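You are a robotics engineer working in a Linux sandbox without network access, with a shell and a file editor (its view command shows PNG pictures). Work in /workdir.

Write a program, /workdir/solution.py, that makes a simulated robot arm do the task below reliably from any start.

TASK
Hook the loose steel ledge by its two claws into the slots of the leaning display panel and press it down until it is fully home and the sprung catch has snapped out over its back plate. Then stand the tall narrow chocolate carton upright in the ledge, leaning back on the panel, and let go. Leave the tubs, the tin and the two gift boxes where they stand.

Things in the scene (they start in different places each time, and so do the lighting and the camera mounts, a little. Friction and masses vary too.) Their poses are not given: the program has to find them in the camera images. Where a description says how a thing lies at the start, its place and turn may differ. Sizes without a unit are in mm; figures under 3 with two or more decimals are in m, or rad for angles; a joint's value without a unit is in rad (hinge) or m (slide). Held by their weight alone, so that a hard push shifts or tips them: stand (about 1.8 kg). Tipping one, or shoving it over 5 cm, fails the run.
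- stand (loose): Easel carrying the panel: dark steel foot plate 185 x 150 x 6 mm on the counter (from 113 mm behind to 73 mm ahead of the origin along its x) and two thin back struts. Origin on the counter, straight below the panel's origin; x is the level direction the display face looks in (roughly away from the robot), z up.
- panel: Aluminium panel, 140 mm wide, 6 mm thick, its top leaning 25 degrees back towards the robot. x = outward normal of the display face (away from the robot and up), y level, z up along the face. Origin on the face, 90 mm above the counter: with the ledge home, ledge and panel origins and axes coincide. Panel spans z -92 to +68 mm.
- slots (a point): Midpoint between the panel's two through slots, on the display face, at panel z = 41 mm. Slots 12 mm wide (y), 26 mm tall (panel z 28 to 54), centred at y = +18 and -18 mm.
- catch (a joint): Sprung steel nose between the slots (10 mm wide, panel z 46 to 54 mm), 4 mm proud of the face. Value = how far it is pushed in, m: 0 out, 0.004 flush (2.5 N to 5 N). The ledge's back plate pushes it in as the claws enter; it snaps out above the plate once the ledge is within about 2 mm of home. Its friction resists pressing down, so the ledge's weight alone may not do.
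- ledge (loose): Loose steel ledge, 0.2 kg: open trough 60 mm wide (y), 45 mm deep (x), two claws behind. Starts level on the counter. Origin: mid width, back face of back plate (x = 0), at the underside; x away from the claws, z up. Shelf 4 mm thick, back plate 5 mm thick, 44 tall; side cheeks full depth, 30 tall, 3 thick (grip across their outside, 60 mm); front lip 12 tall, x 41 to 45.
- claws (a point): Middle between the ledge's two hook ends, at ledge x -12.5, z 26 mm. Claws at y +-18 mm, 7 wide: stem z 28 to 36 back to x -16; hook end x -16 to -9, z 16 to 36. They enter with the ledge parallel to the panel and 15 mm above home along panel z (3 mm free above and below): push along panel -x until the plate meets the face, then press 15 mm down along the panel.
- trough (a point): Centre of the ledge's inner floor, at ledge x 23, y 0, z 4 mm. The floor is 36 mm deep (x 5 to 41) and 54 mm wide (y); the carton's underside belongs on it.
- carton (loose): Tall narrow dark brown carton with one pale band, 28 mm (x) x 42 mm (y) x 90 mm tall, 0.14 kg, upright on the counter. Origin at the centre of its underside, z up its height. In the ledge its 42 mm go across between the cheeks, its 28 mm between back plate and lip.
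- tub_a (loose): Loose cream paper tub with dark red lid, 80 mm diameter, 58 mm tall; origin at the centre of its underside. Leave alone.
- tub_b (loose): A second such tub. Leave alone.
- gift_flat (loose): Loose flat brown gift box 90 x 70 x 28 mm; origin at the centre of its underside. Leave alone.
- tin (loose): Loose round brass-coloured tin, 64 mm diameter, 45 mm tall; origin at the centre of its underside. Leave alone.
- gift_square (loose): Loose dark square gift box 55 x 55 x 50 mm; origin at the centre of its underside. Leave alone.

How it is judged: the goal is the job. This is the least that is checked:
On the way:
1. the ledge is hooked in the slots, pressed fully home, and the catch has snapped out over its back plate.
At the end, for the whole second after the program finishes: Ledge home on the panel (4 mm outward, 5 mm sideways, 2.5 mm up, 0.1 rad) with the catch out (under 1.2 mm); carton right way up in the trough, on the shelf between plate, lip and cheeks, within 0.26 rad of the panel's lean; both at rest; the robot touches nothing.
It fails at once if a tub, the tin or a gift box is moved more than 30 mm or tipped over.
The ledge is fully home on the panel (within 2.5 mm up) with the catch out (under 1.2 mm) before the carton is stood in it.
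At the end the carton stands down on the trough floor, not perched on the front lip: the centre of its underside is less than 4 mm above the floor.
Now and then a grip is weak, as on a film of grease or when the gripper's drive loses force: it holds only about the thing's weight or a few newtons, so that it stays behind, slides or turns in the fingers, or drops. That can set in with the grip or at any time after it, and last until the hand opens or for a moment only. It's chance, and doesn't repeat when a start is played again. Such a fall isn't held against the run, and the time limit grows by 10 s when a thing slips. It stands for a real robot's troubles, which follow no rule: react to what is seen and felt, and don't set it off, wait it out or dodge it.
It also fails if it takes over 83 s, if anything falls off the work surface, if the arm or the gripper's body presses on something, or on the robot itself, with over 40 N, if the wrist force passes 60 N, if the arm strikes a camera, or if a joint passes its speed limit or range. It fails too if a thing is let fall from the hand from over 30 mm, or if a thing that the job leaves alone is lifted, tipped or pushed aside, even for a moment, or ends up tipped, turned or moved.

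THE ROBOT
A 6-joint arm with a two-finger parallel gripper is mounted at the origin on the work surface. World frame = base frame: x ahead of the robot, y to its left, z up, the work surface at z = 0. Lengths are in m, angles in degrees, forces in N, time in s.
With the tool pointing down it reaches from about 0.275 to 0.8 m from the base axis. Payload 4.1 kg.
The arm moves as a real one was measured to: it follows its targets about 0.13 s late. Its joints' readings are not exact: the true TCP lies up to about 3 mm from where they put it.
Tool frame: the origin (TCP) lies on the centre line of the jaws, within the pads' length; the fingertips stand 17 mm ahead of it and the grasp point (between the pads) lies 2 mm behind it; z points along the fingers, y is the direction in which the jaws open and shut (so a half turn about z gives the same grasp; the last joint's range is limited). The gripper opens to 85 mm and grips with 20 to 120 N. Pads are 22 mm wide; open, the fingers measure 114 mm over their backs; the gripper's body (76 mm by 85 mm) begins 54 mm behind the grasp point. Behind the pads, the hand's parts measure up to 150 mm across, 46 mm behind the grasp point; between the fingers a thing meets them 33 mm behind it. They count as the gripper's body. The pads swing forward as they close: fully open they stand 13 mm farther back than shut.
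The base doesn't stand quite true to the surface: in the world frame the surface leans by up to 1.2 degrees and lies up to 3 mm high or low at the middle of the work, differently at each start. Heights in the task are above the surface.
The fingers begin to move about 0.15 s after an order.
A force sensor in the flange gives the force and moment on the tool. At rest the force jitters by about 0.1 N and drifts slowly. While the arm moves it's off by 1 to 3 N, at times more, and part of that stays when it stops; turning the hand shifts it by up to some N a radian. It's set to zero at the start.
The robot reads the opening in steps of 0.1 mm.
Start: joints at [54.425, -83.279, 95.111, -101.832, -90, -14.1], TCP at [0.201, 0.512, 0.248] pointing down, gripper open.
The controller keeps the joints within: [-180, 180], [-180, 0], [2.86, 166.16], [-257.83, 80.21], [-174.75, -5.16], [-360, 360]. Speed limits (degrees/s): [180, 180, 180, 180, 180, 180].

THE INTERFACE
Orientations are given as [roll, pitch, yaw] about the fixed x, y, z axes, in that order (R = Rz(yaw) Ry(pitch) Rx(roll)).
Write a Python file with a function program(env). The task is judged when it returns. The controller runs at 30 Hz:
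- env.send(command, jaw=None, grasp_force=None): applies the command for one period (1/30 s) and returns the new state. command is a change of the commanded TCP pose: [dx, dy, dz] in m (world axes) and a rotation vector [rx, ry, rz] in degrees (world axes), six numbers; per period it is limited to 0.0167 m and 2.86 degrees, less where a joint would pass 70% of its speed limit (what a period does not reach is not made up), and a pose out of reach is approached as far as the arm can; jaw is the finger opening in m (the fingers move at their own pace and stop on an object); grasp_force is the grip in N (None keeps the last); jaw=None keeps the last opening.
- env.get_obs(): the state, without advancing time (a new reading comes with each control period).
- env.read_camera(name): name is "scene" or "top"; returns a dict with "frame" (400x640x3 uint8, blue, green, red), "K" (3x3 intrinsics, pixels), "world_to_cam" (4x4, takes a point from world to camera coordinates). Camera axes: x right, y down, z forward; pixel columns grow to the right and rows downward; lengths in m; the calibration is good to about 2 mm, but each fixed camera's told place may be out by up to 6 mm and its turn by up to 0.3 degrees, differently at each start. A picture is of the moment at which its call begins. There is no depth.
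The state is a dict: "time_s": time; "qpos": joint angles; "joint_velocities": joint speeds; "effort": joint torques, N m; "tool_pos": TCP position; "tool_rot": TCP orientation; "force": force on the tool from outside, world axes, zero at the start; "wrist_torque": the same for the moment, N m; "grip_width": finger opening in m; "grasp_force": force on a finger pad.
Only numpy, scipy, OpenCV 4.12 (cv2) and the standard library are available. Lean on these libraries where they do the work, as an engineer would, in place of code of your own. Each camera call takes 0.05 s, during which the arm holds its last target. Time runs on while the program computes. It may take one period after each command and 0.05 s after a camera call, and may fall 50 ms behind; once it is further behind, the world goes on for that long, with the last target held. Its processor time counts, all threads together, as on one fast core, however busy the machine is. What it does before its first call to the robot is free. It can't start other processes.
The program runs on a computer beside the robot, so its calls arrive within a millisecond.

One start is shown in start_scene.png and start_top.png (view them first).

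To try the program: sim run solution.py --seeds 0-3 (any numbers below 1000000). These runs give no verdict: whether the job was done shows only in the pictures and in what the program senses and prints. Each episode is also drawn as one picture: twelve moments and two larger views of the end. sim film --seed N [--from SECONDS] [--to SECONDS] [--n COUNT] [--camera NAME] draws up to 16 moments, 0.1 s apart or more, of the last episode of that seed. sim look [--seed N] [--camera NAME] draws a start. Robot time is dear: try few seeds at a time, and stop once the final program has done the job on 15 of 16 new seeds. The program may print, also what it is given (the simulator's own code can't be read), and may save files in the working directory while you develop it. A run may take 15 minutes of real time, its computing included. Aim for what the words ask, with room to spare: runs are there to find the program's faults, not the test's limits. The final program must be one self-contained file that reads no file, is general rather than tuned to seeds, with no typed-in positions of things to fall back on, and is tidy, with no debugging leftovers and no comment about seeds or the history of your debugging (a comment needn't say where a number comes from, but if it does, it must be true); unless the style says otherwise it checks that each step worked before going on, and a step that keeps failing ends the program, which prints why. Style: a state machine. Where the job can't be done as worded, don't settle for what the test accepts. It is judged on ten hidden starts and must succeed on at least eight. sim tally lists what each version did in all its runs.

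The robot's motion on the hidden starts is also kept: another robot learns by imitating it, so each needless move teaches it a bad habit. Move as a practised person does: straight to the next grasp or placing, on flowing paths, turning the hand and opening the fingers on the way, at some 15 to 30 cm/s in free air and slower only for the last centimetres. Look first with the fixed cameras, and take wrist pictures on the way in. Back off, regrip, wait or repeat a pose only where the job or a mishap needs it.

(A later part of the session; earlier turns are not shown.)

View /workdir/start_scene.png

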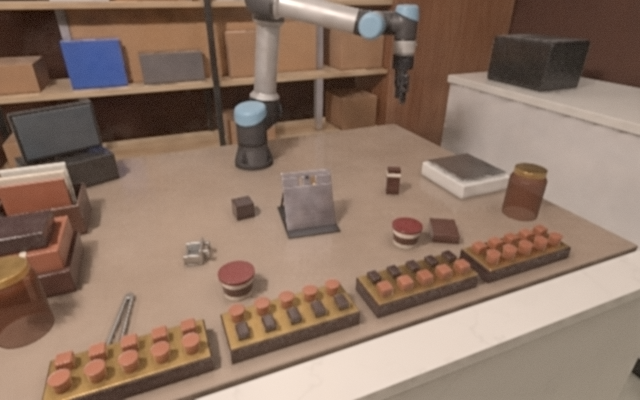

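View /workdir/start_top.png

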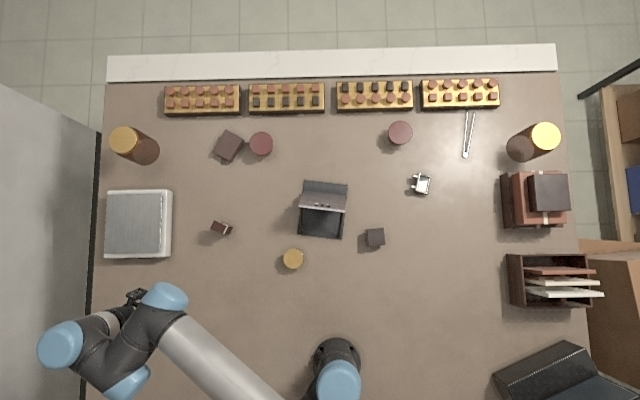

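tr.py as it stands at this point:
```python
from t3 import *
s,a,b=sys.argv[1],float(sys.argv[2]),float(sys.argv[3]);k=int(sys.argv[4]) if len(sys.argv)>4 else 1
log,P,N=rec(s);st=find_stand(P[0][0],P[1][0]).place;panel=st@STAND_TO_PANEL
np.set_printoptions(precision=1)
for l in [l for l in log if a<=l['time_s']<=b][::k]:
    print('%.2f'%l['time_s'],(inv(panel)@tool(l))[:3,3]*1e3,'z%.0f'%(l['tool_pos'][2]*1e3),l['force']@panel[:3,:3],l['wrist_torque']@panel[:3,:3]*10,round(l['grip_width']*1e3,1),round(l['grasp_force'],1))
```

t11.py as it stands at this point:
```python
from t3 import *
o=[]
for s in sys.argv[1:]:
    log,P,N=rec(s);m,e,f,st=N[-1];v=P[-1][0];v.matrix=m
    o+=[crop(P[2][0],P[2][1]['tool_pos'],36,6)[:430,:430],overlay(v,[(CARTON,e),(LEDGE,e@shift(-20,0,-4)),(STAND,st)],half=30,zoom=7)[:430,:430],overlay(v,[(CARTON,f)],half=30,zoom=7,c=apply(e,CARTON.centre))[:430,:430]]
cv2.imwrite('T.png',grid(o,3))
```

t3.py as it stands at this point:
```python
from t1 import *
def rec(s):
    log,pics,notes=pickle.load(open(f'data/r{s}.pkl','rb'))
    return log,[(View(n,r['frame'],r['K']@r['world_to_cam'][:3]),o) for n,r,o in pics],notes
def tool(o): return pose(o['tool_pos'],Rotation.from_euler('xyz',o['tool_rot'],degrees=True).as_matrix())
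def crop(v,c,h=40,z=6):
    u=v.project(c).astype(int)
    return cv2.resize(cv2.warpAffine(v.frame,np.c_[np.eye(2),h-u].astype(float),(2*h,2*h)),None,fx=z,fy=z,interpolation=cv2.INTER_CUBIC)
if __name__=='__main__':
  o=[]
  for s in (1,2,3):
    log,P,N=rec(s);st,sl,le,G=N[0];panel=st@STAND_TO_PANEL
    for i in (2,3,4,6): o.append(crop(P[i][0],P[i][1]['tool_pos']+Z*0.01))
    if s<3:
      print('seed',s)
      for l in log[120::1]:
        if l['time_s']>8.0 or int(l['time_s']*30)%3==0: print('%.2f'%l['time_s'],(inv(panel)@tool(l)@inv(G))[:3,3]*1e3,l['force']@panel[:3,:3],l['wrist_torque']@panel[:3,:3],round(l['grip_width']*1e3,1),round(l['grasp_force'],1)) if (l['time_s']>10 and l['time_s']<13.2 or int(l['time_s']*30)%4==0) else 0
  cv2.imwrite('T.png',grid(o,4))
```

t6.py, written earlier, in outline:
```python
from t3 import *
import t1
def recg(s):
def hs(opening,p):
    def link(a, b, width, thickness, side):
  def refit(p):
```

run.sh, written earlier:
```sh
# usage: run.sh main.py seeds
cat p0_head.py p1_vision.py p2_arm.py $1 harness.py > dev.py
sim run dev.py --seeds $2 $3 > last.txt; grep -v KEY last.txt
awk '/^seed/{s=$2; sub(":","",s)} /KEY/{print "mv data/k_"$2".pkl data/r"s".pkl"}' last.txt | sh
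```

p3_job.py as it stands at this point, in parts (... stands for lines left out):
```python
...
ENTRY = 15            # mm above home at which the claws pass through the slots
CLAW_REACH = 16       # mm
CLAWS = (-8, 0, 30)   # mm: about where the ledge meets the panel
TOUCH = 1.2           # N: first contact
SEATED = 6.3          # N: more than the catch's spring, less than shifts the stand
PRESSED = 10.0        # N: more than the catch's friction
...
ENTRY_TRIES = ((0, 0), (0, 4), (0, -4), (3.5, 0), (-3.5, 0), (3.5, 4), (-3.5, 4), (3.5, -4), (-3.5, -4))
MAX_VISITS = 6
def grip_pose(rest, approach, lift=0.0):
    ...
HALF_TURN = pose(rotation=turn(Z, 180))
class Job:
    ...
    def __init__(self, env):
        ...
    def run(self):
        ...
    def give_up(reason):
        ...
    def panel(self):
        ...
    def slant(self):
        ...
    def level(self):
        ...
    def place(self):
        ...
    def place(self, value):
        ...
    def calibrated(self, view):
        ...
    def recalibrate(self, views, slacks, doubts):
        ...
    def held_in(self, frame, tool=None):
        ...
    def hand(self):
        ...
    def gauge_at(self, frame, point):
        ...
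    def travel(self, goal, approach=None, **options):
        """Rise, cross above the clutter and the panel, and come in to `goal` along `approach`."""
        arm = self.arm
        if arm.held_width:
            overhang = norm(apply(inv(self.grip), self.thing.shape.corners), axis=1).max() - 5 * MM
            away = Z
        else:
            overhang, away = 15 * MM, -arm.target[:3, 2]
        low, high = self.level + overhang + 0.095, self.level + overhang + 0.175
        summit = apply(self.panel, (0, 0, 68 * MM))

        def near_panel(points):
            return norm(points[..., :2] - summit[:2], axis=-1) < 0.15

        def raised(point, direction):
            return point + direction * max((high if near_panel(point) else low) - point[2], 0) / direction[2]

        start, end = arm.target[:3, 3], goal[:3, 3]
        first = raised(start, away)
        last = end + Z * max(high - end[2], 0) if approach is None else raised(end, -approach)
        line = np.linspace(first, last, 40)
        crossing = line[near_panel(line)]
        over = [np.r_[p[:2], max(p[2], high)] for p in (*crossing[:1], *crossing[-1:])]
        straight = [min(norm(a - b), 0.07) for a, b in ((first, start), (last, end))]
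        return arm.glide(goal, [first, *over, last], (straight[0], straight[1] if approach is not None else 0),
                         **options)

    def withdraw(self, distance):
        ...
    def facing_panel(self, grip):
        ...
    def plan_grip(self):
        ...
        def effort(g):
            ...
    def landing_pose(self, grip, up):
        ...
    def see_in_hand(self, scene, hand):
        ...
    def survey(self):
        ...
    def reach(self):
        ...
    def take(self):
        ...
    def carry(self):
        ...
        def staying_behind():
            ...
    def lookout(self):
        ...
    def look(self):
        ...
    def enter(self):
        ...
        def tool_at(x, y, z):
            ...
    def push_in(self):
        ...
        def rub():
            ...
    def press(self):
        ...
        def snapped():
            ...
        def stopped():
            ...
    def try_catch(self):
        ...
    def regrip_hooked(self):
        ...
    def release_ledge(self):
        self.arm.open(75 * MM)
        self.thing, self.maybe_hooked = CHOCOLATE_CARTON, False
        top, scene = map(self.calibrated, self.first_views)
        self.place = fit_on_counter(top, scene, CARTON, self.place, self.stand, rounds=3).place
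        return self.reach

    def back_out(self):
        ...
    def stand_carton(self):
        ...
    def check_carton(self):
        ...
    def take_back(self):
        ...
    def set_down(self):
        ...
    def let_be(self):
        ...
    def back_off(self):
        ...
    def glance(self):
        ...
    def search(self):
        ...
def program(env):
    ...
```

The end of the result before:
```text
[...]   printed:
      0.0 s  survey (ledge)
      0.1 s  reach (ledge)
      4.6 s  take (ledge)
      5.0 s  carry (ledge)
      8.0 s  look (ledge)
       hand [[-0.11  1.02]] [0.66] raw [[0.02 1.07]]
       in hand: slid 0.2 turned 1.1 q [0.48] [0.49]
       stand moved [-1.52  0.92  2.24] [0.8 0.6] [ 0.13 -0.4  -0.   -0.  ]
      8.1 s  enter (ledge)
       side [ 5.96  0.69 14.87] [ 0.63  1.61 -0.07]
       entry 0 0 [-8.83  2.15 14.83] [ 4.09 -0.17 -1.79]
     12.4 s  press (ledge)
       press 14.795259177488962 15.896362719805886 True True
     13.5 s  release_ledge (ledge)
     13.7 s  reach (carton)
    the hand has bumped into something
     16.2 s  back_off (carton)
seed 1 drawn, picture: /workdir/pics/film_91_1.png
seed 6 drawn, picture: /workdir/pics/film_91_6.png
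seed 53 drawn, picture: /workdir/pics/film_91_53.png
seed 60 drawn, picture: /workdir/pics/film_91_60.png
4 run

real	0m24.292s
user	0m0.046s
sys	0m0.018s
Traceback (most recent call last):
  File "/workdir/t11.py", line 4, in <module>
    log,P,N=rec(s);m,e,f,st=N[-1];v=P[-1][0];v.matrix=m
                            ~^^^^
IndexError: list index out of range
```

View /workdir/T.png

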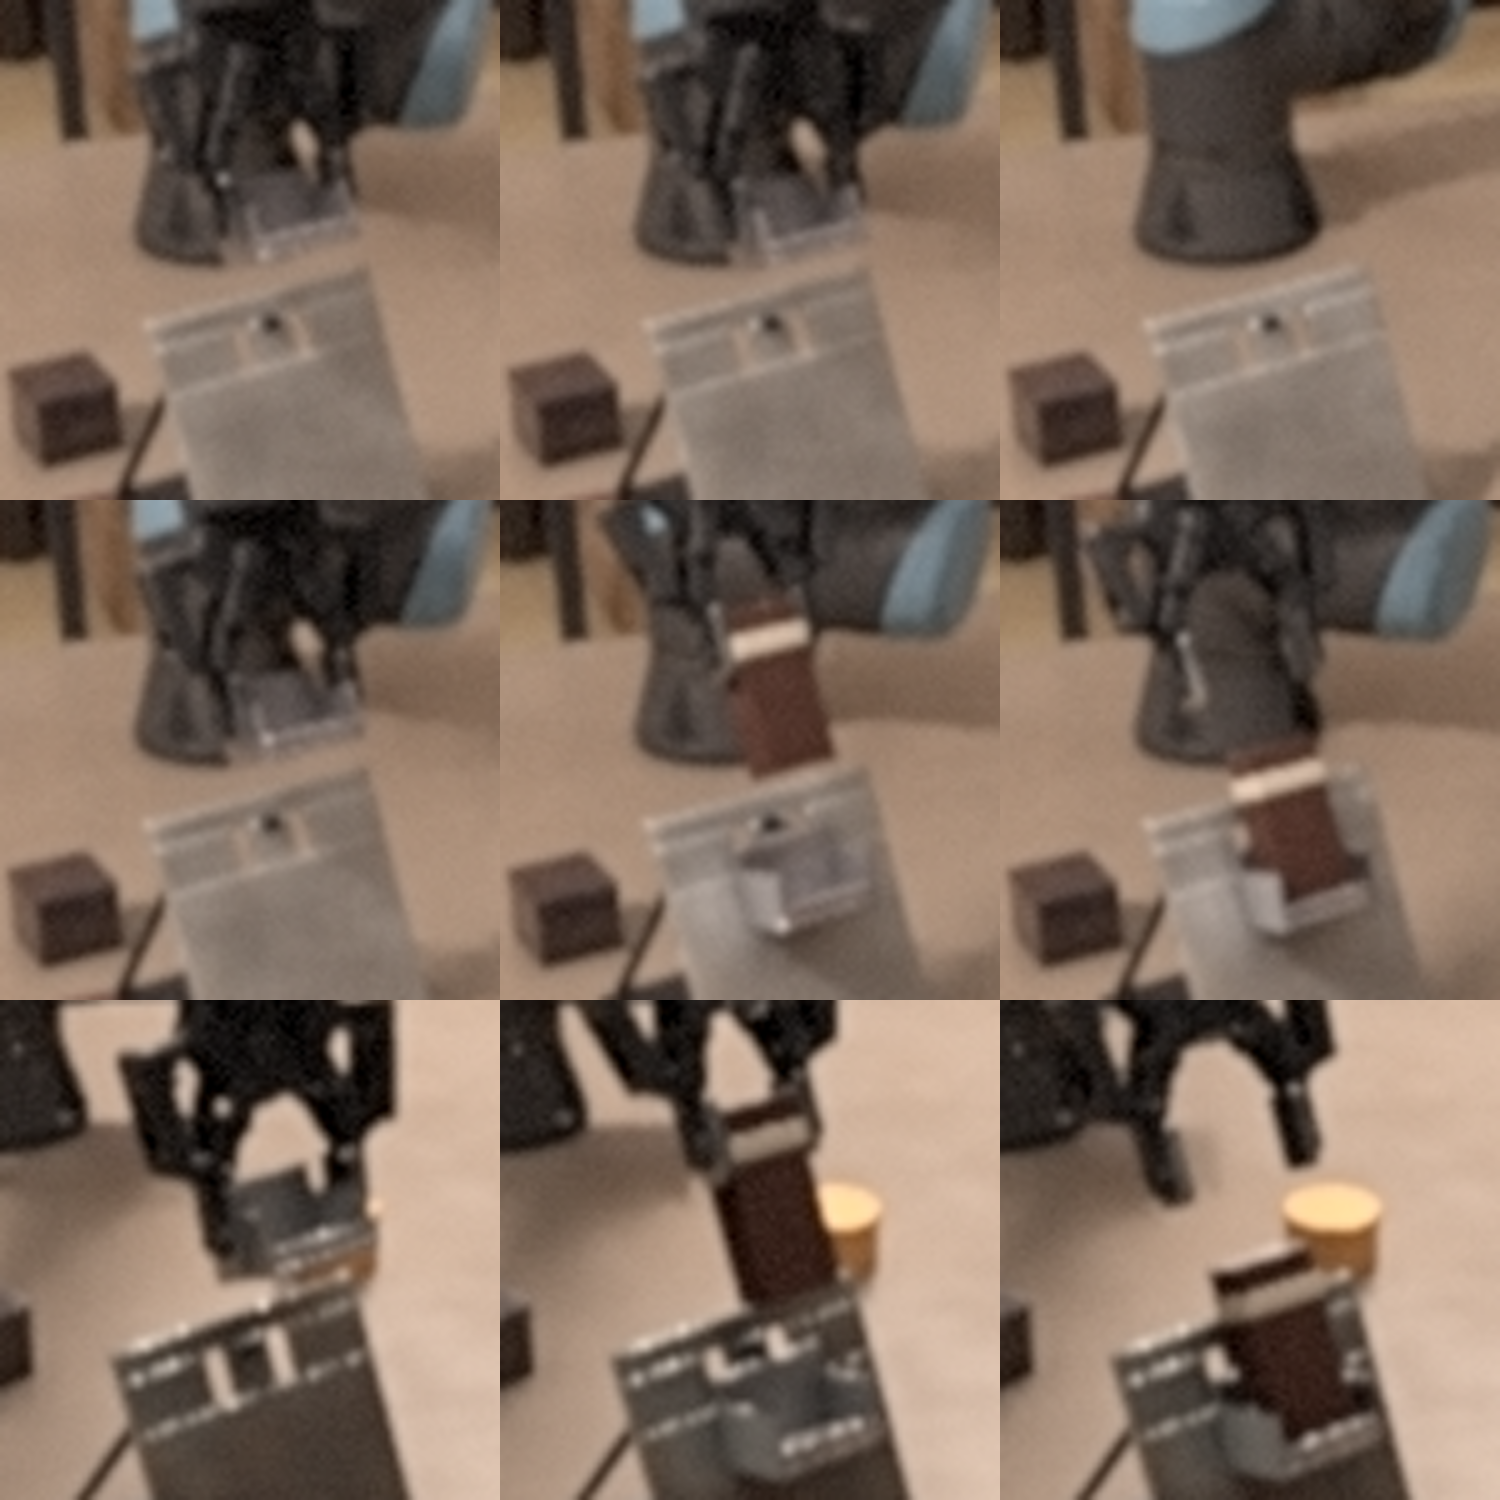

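```bash
cd /workdir; python3 tr.py 60 15.7 16.3; python3 t11.py 6 53 1; cp T.png T2.png; python3 - <<'E'
from t3 import *
log,P,N=rec(60);V=[P[0][0],P[1][0]];f=find_stand(*V);print(f.slack,f.place[:3,3]);V=[v.corrected(o,0.7) for v,o in zip(V,f.slack)]
np.set_printoptions(precision=4)
k=find_thing(*V,CHOCOLATE_CARTON,CHOCOLATE_CARTON.rests[:1],f.place);print(k.place[:3,3],yaw(k.place),log[-1]['tool_pos'],log[-1]['tool_rot'],log[-1]['force'],log[-1]['wrist_torque'])
E
sim film --seed 60 --from 15.9 --to 16.25 --n 4 --camera scene
```

View /workdir/pics/film_91_60.png

View /workdir/T2.png

```text
15.72 [110.6 412.8  -6.2] z132 [-2.   7.3 -0.3] [-1.4  0.5 -0.8] 63.9 0.0
15.76 [112.1 421.6  -9. ] z131 [-0.7  5.9  1.3] [-1.1  0.4 -0.7] 63.9 0.0
15.79 [113.4 430.1 -11.7] z129 [0.4 4.8 0. ] [-0.9  0.3 -0.7] 63.9 0.0
15.82 [114.8 438.3 -14.3] z127 [1.7 6.9 0.2] [-1.1  0.3 -0.6] 63.9 0.0
15.86 [116.  446.2 -16.9] z125 [-1.   3.8 -1.3] [-0.9  0.2 -0.7] 63.9 0.0
15.89 [117.2 453.8 -19.4] z123 [-0.8  6.2 -0.4] [-0.9  0.  -0.8] 63.9 0.0
15.93 [118.2 460.9 -21.9] z122 [-0.9  6.2 -1.6] [-0.9 -0.1 -0.9] 63.9 0.0
15.96 [119.1 467.7 -24.4] z120 [-0.3  6.5  0.7] [-0.8 -0.1 -0.8] 63.9 0.0
15.99 [119.8 474.  -27.1] z118 [-1.1  6.   0.4] [-0.6 -0.2 -0.8] 63.9 0.0
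16.02 [120.3 479.8 -29.9] z115 [-0.   6.   1.1] [-0.5 -0.2 -0.8] 63.9 0.0
16.06 [120.5 485.  -33. ] z113 [-1.1  7.1  1.5] [-0.6 -0.4 -1. ] 63.9 0.0
16.09 [120.3 489.6 -36.2] z110 [-0.4  7.2  1.5] [-0.5 -0.4 -1. ] 63.9 0.0
16.12 [119.8 493.4 -39.7] z106 [ 1.1  7.  -0.2] [-0.3 -0.2 -0.8] 63.9 0.0
16.16 [119.1 496.5 -43.3] z103 [-0.2  7.8  1. ] [-0.5 -0.5 -1. ] 63.9 0.0
16.19 [119.2 499.4 -46.3] z100 [17.7  8.  53. ] [21.5 13.1 -9.7] 64.1 27.6
16.23 [120.8 502.  -47.9] z99 [28.1 13.  69.5] [ 37.8  10.7 -17.1] 64.1 38.0
[[0.13 0.06]
 [0.13 0.04]] [ 0.52 -0.14  0.  ]
[0.4998 0.3779 0.0006] 17.170389720376143 [0.5004 0.3743 0.0993] [ 179.783     0.7048 -162.4567] [-7.9585 11.0568 74.884 ] [3.6477 2.2414 0.0746]
picture: /workdir/pics/part_1_60.png
```

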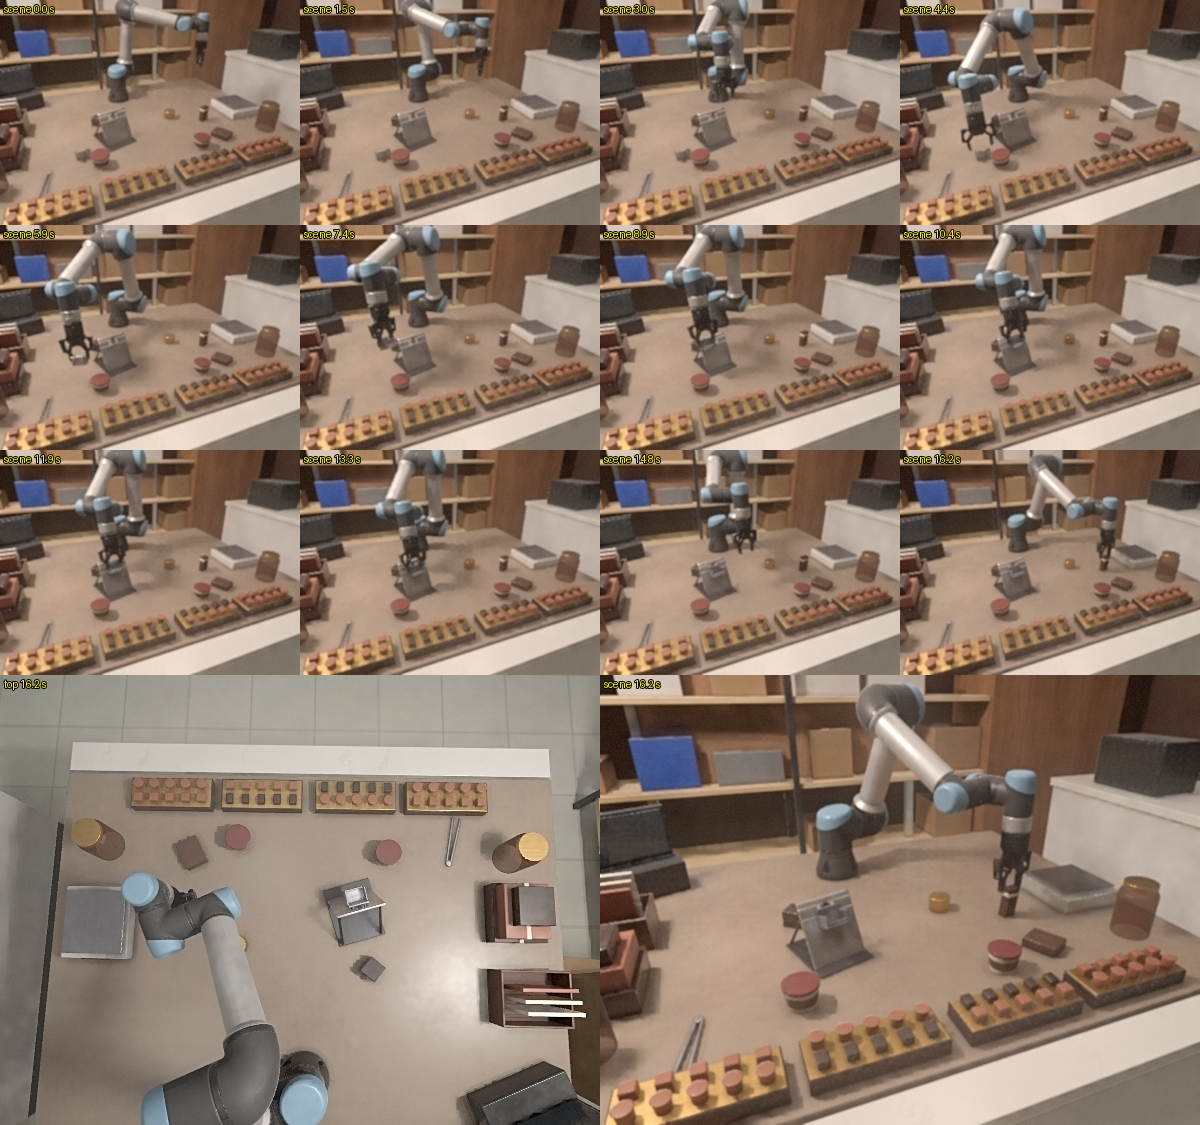

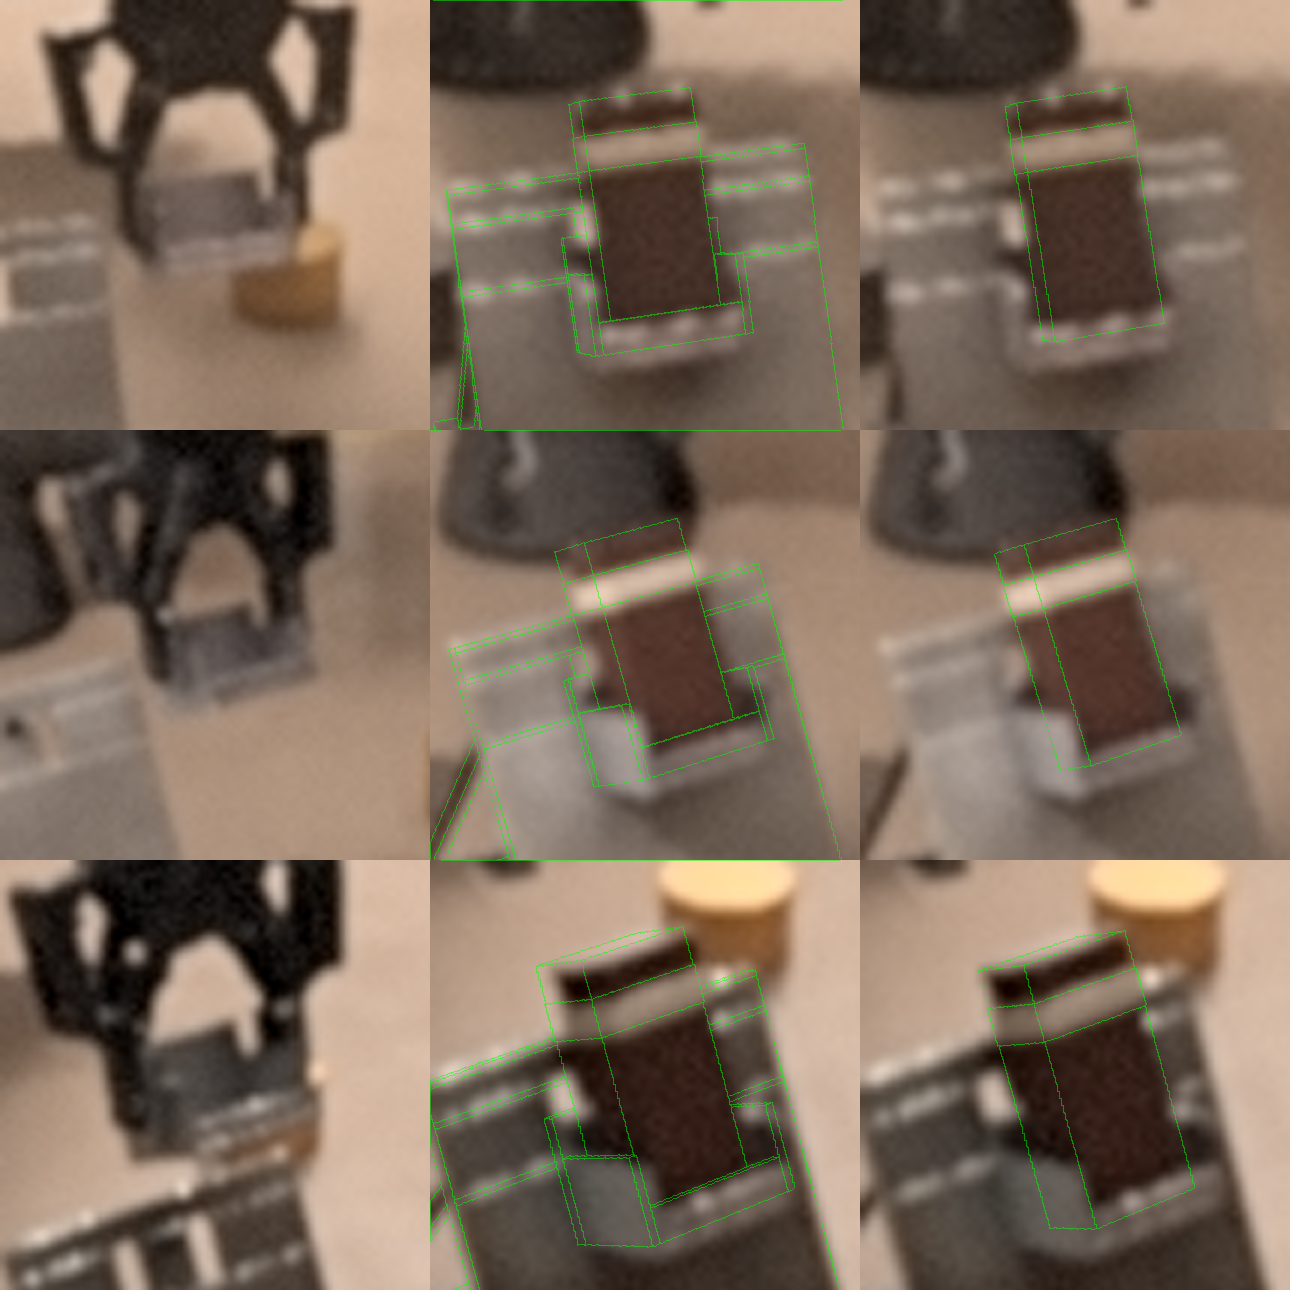

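```bash
cd /workdir; cat > t12.py <<'E'
from t3 import *
L2=Shape(LEDGE.boxes+[box("seam",(45,45.1),(-30,30),(z-.7,z+.7)) for z in (3.3,11.3)])
def sag(v,st,carton):
    panel=st@STAND_TO_PANEL;w=Window(v,apply(panel,LEDGE.corners),margin=5);b=w.observed().reshape(-1,3);R=[]
    for a in np.arange(-2,11,1):
      best=[]
      for y in (-2.5,-1.25,0,1.25,2.5):
        L=panel@shift(0,y,0)@pose(rotation=turn(Y,a));B=[(L2,L),(STAND,st)]+([(CARTON,L@shift(19.3,0,4))] if carton else [])
        lab,f=w.labels(B);A=w.layers(lab,f[-1]).reshape(-1,f[-1]-1)
        r=b-A@np.linalg.solve(A.T@A+RIDGE*np.eye(A.shape[1]),A.T@b);best.append(((r**2).sum(),a,y,B))
      R.append(min(best,key=lambda k:k[0]))
    return min(R,key=lambda k:k[0])
if __name__=='__main__':
  o=[]
  for s in sys.argv[1:]:
    log,P,N=rec(s);f=find_stand(P[0][0],P[1][0]);line=s
    for i,c in((-2,0),(-1,1)):
        v=P[i][0].corrected(f.slack[1],0.02)
        k=refine([v],STAND,f.place,np.diag([3,3,.3])*MM,(0.2*X,0.2*Y,Z),others=[(LEDGE,f.place@STAND_TO_PANEL)],leap=1)
        e,a,y,B=sag(v,k.place,c);line+=f' | stand moved {(k.place-f.place)[:3,3]*1e3} sag {a} deg y {y}'
        o.append(overlay(v,B,half=24,zoom=7)[:340,:340])
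    print(line)
  cv2.imwrite('T.png',grid(o,4))
E
python3 t12.py 6 53 1 4 47 44
```

View /workdir/T.png

```text
6 | stand moved [-1.67  0.56 -0.17] sag 7 deg y 0 | stand moved [-1.33  0.36 -0.08] sag 8 deg y 2.5
53 | stand moved [-2.76  0.99 -0.39] sag 7 deg y 2.5 | stand moved [-2.69  1.   -0.37] sag 3 deg y 2.5
1 | stand moved [ 1.21 -0.13  0.19] sag 8 deg y 2.5 | stand moved [ 1.29 -0.37  0.14] sag 6 deg y 2.5
4 | stand moved [ 0.96 -0.21  0.25] sag 6 deg y 2.5 | stand moved [ 0.9  -0.24  0.22] sag 6 deg y 1.25
47 | stand moved [-1.07 -0.56 -0.18] sag 5 deg y -2.5 | stand moved [-1.11 -0.65 -0.15] sag 5 deg y 2.5
44 | stand moved [ 2.53 -1.42  0.43] sag 7 deg y -2.5 | stand moved [ 2.89 -1.56  0.47] sag 7 deg y -2.5
```

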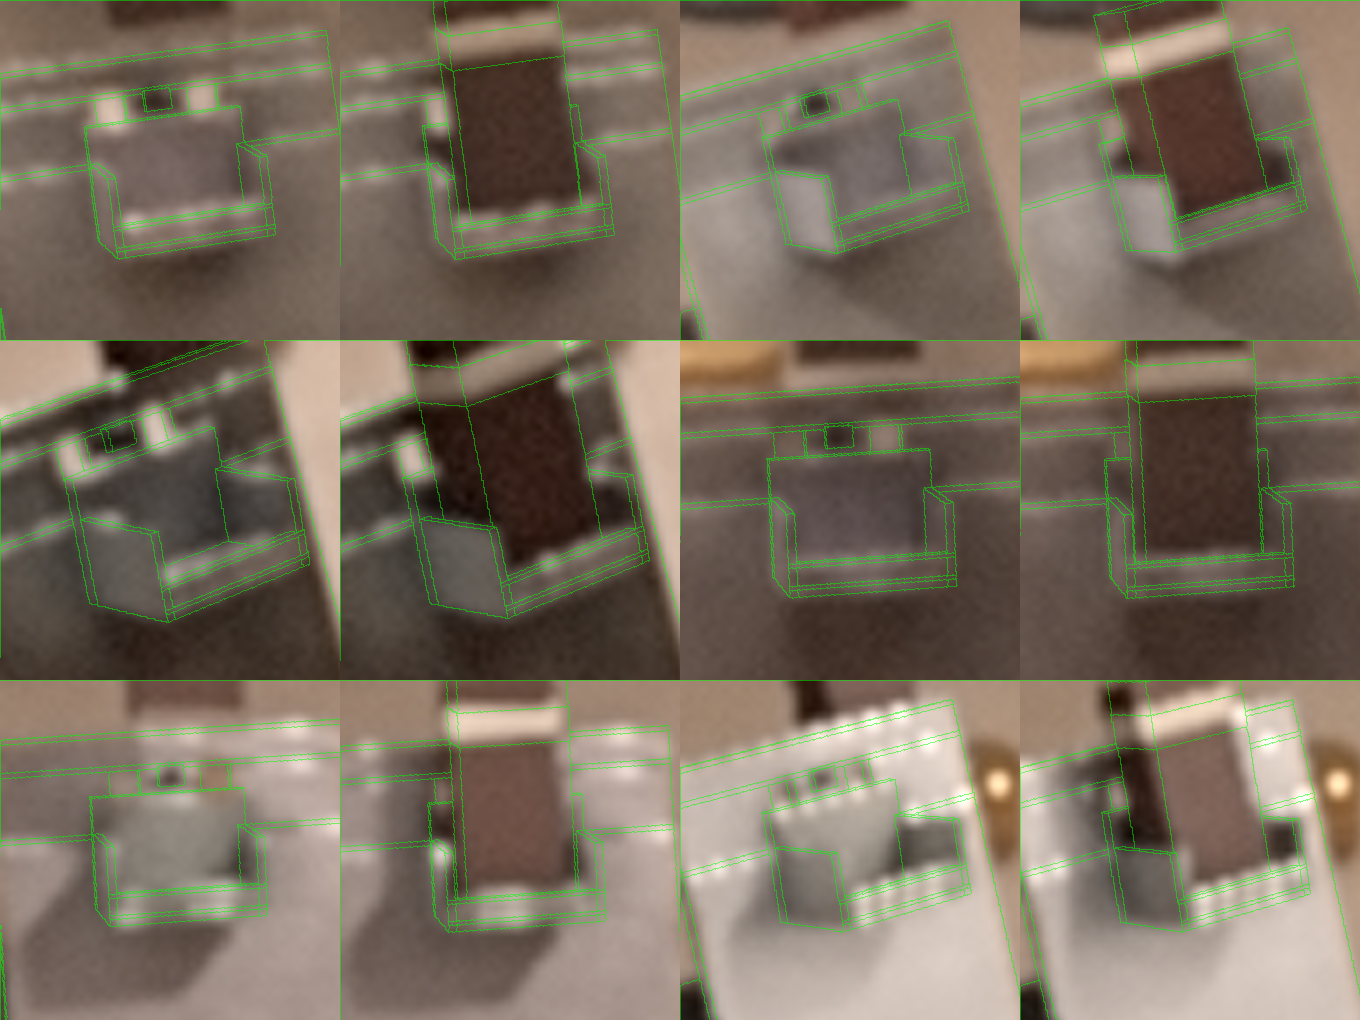

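```bash
cd /workdir; cat > t13.py <<'E'
from t6 import *
from t12 import sag
for s in (0,2,3,5,6,7):
    log,P,N=recg(s);f=find_stand(P[0][0],P[1][0])
    print(s,[sag(P[i][0].corrected(f.slack[1],.02),f.place,c)[1:3] for i,c in((5,0),(6,0),(7,0),(8,1))])
E
python3 t13.py
python3 - <<'E'
def sub(s,a,b):
    assert a in s,a
    return s.replace(a,b)
s=open('p3_job.py').read()
s=sub(s,'''        self.arm.open(75 * MM)
''','''        """Let go with the plate flush and no load on it, or the ledge would tip out on its hooks' play."""
        stop = self.held_in(self.home)[2]
        self.arm.glide(self.home @ shift(0.2, 0, stop + 0.9) @ self.grip)
        self.arm.wait(3 * PERIOD)
        print("   release", self.gauge())
        self.arm.open(75 * MM)
        self.arm.wait(0.2);self.arm.view('scene');self.arm.wait(1);self.arm.view('scene')
''')
s=sub(s,'''        def raised(point, direction):
            return point + direction * max((high if near_panel(point) else low) - point[2], 0) / direction[2]
''','''        def raised(point, direction, least):
            return point + direction * max(((high if near_panel(point) else low) - point[2]) / direction[2], least)
''')
s=sub(s,"first = raised(start, away)","first = raised(start, away, 0.09 if start[2] < low else 0)")
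s=sub(s,"raised(end, -approach)","raised(end, -approach, 0.1)")
open('p3_job.py','w').write(s)
s=open('t12.py').read()
s=s.replace("((-2,0),(-1,1))","((-4,0),(-3,0),(-2,0),(-1,1))")
open('t12.py','w').write(s)
E
sh run.sh p3_job.py 6,60,4 | grep -E "seed.*ran|stopped|release |back |floor |check |peaks"; python3 t12.py 6 60 4
```

View /workdir/T.png

```text
0 [(np.int64(1), 1.25), (np.int64(1), 2.5), (np.int64(0), 2.5), (np.int64(1), -2.5)]
2 [(np.int64(2), 0), (np.int64(3), -2.5), (np.int64(3), -2.5), (np.int64(3), 2.5)]
3 [(np.int64(-1), -1.25), (np.int64(2), -2.5), (np.int64(2), -2.5), (np.int64(3), 1.25)]
5 [(np.int64(0), -1.25), (np.int64(6), 1.25), (np.int64(6), 1.25), (np.int64(1), 1.25)]
6 [(np.int64(0), 0), (np.int64(6), -1.25), (np.int64(7), 0), (np.int64(6), 2.5)]
7 [(np.int64(-2), -2.5), (np.int64(8), -2.5), (np.int64(8), -2.5), (np.int64(8), -2.5)]
seed 6: ran (14.49 s, 0.48 s of it while the program computed)
  peaks (forces smoothed over 0.04 s; joint_speed as a share of its limit): {'wrist_N': 61.04, 'joint_speed': 0.56}
seed 60: ran (25.8 s, 0.52 s of it while the program computed)
  peaks (forces smoothed over 0.04 s; joint_speed as a share of its limit): {'wrist_N': 15.2, 'joint_speed': 0.44}
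       release [ 0.4  -0.11  0.02]
       back [30.76  0.05 22.97] True
       floor [32.    0.02  5.02] True
       check [0.04 4.12 0.42] 1.2612581267690008 [0.82]
seed 4: ran (22.37 s, 0.45 s of it while the program computed)
  peaks (forces smoothed over 0.04 s; joint_speed as a share of its limit): {'wrist_N': 14.4, 'joint_speed': 0.33}
       release [ 0.19 -0.01  0.27]
       back [18.17 -0.   22.86] True
       floor [19.48 -0.05  4.36] True
       check [0.01 2.72 1.52] 1.2471164534648715 [0.81]
Traceback (most recent call last):
  File "/workdir/t12.py", line 18, in <module>
    v=P[i][0].corrected(f.slack[1],0.02)
      ~^^^
IndexError: list index out of range
```

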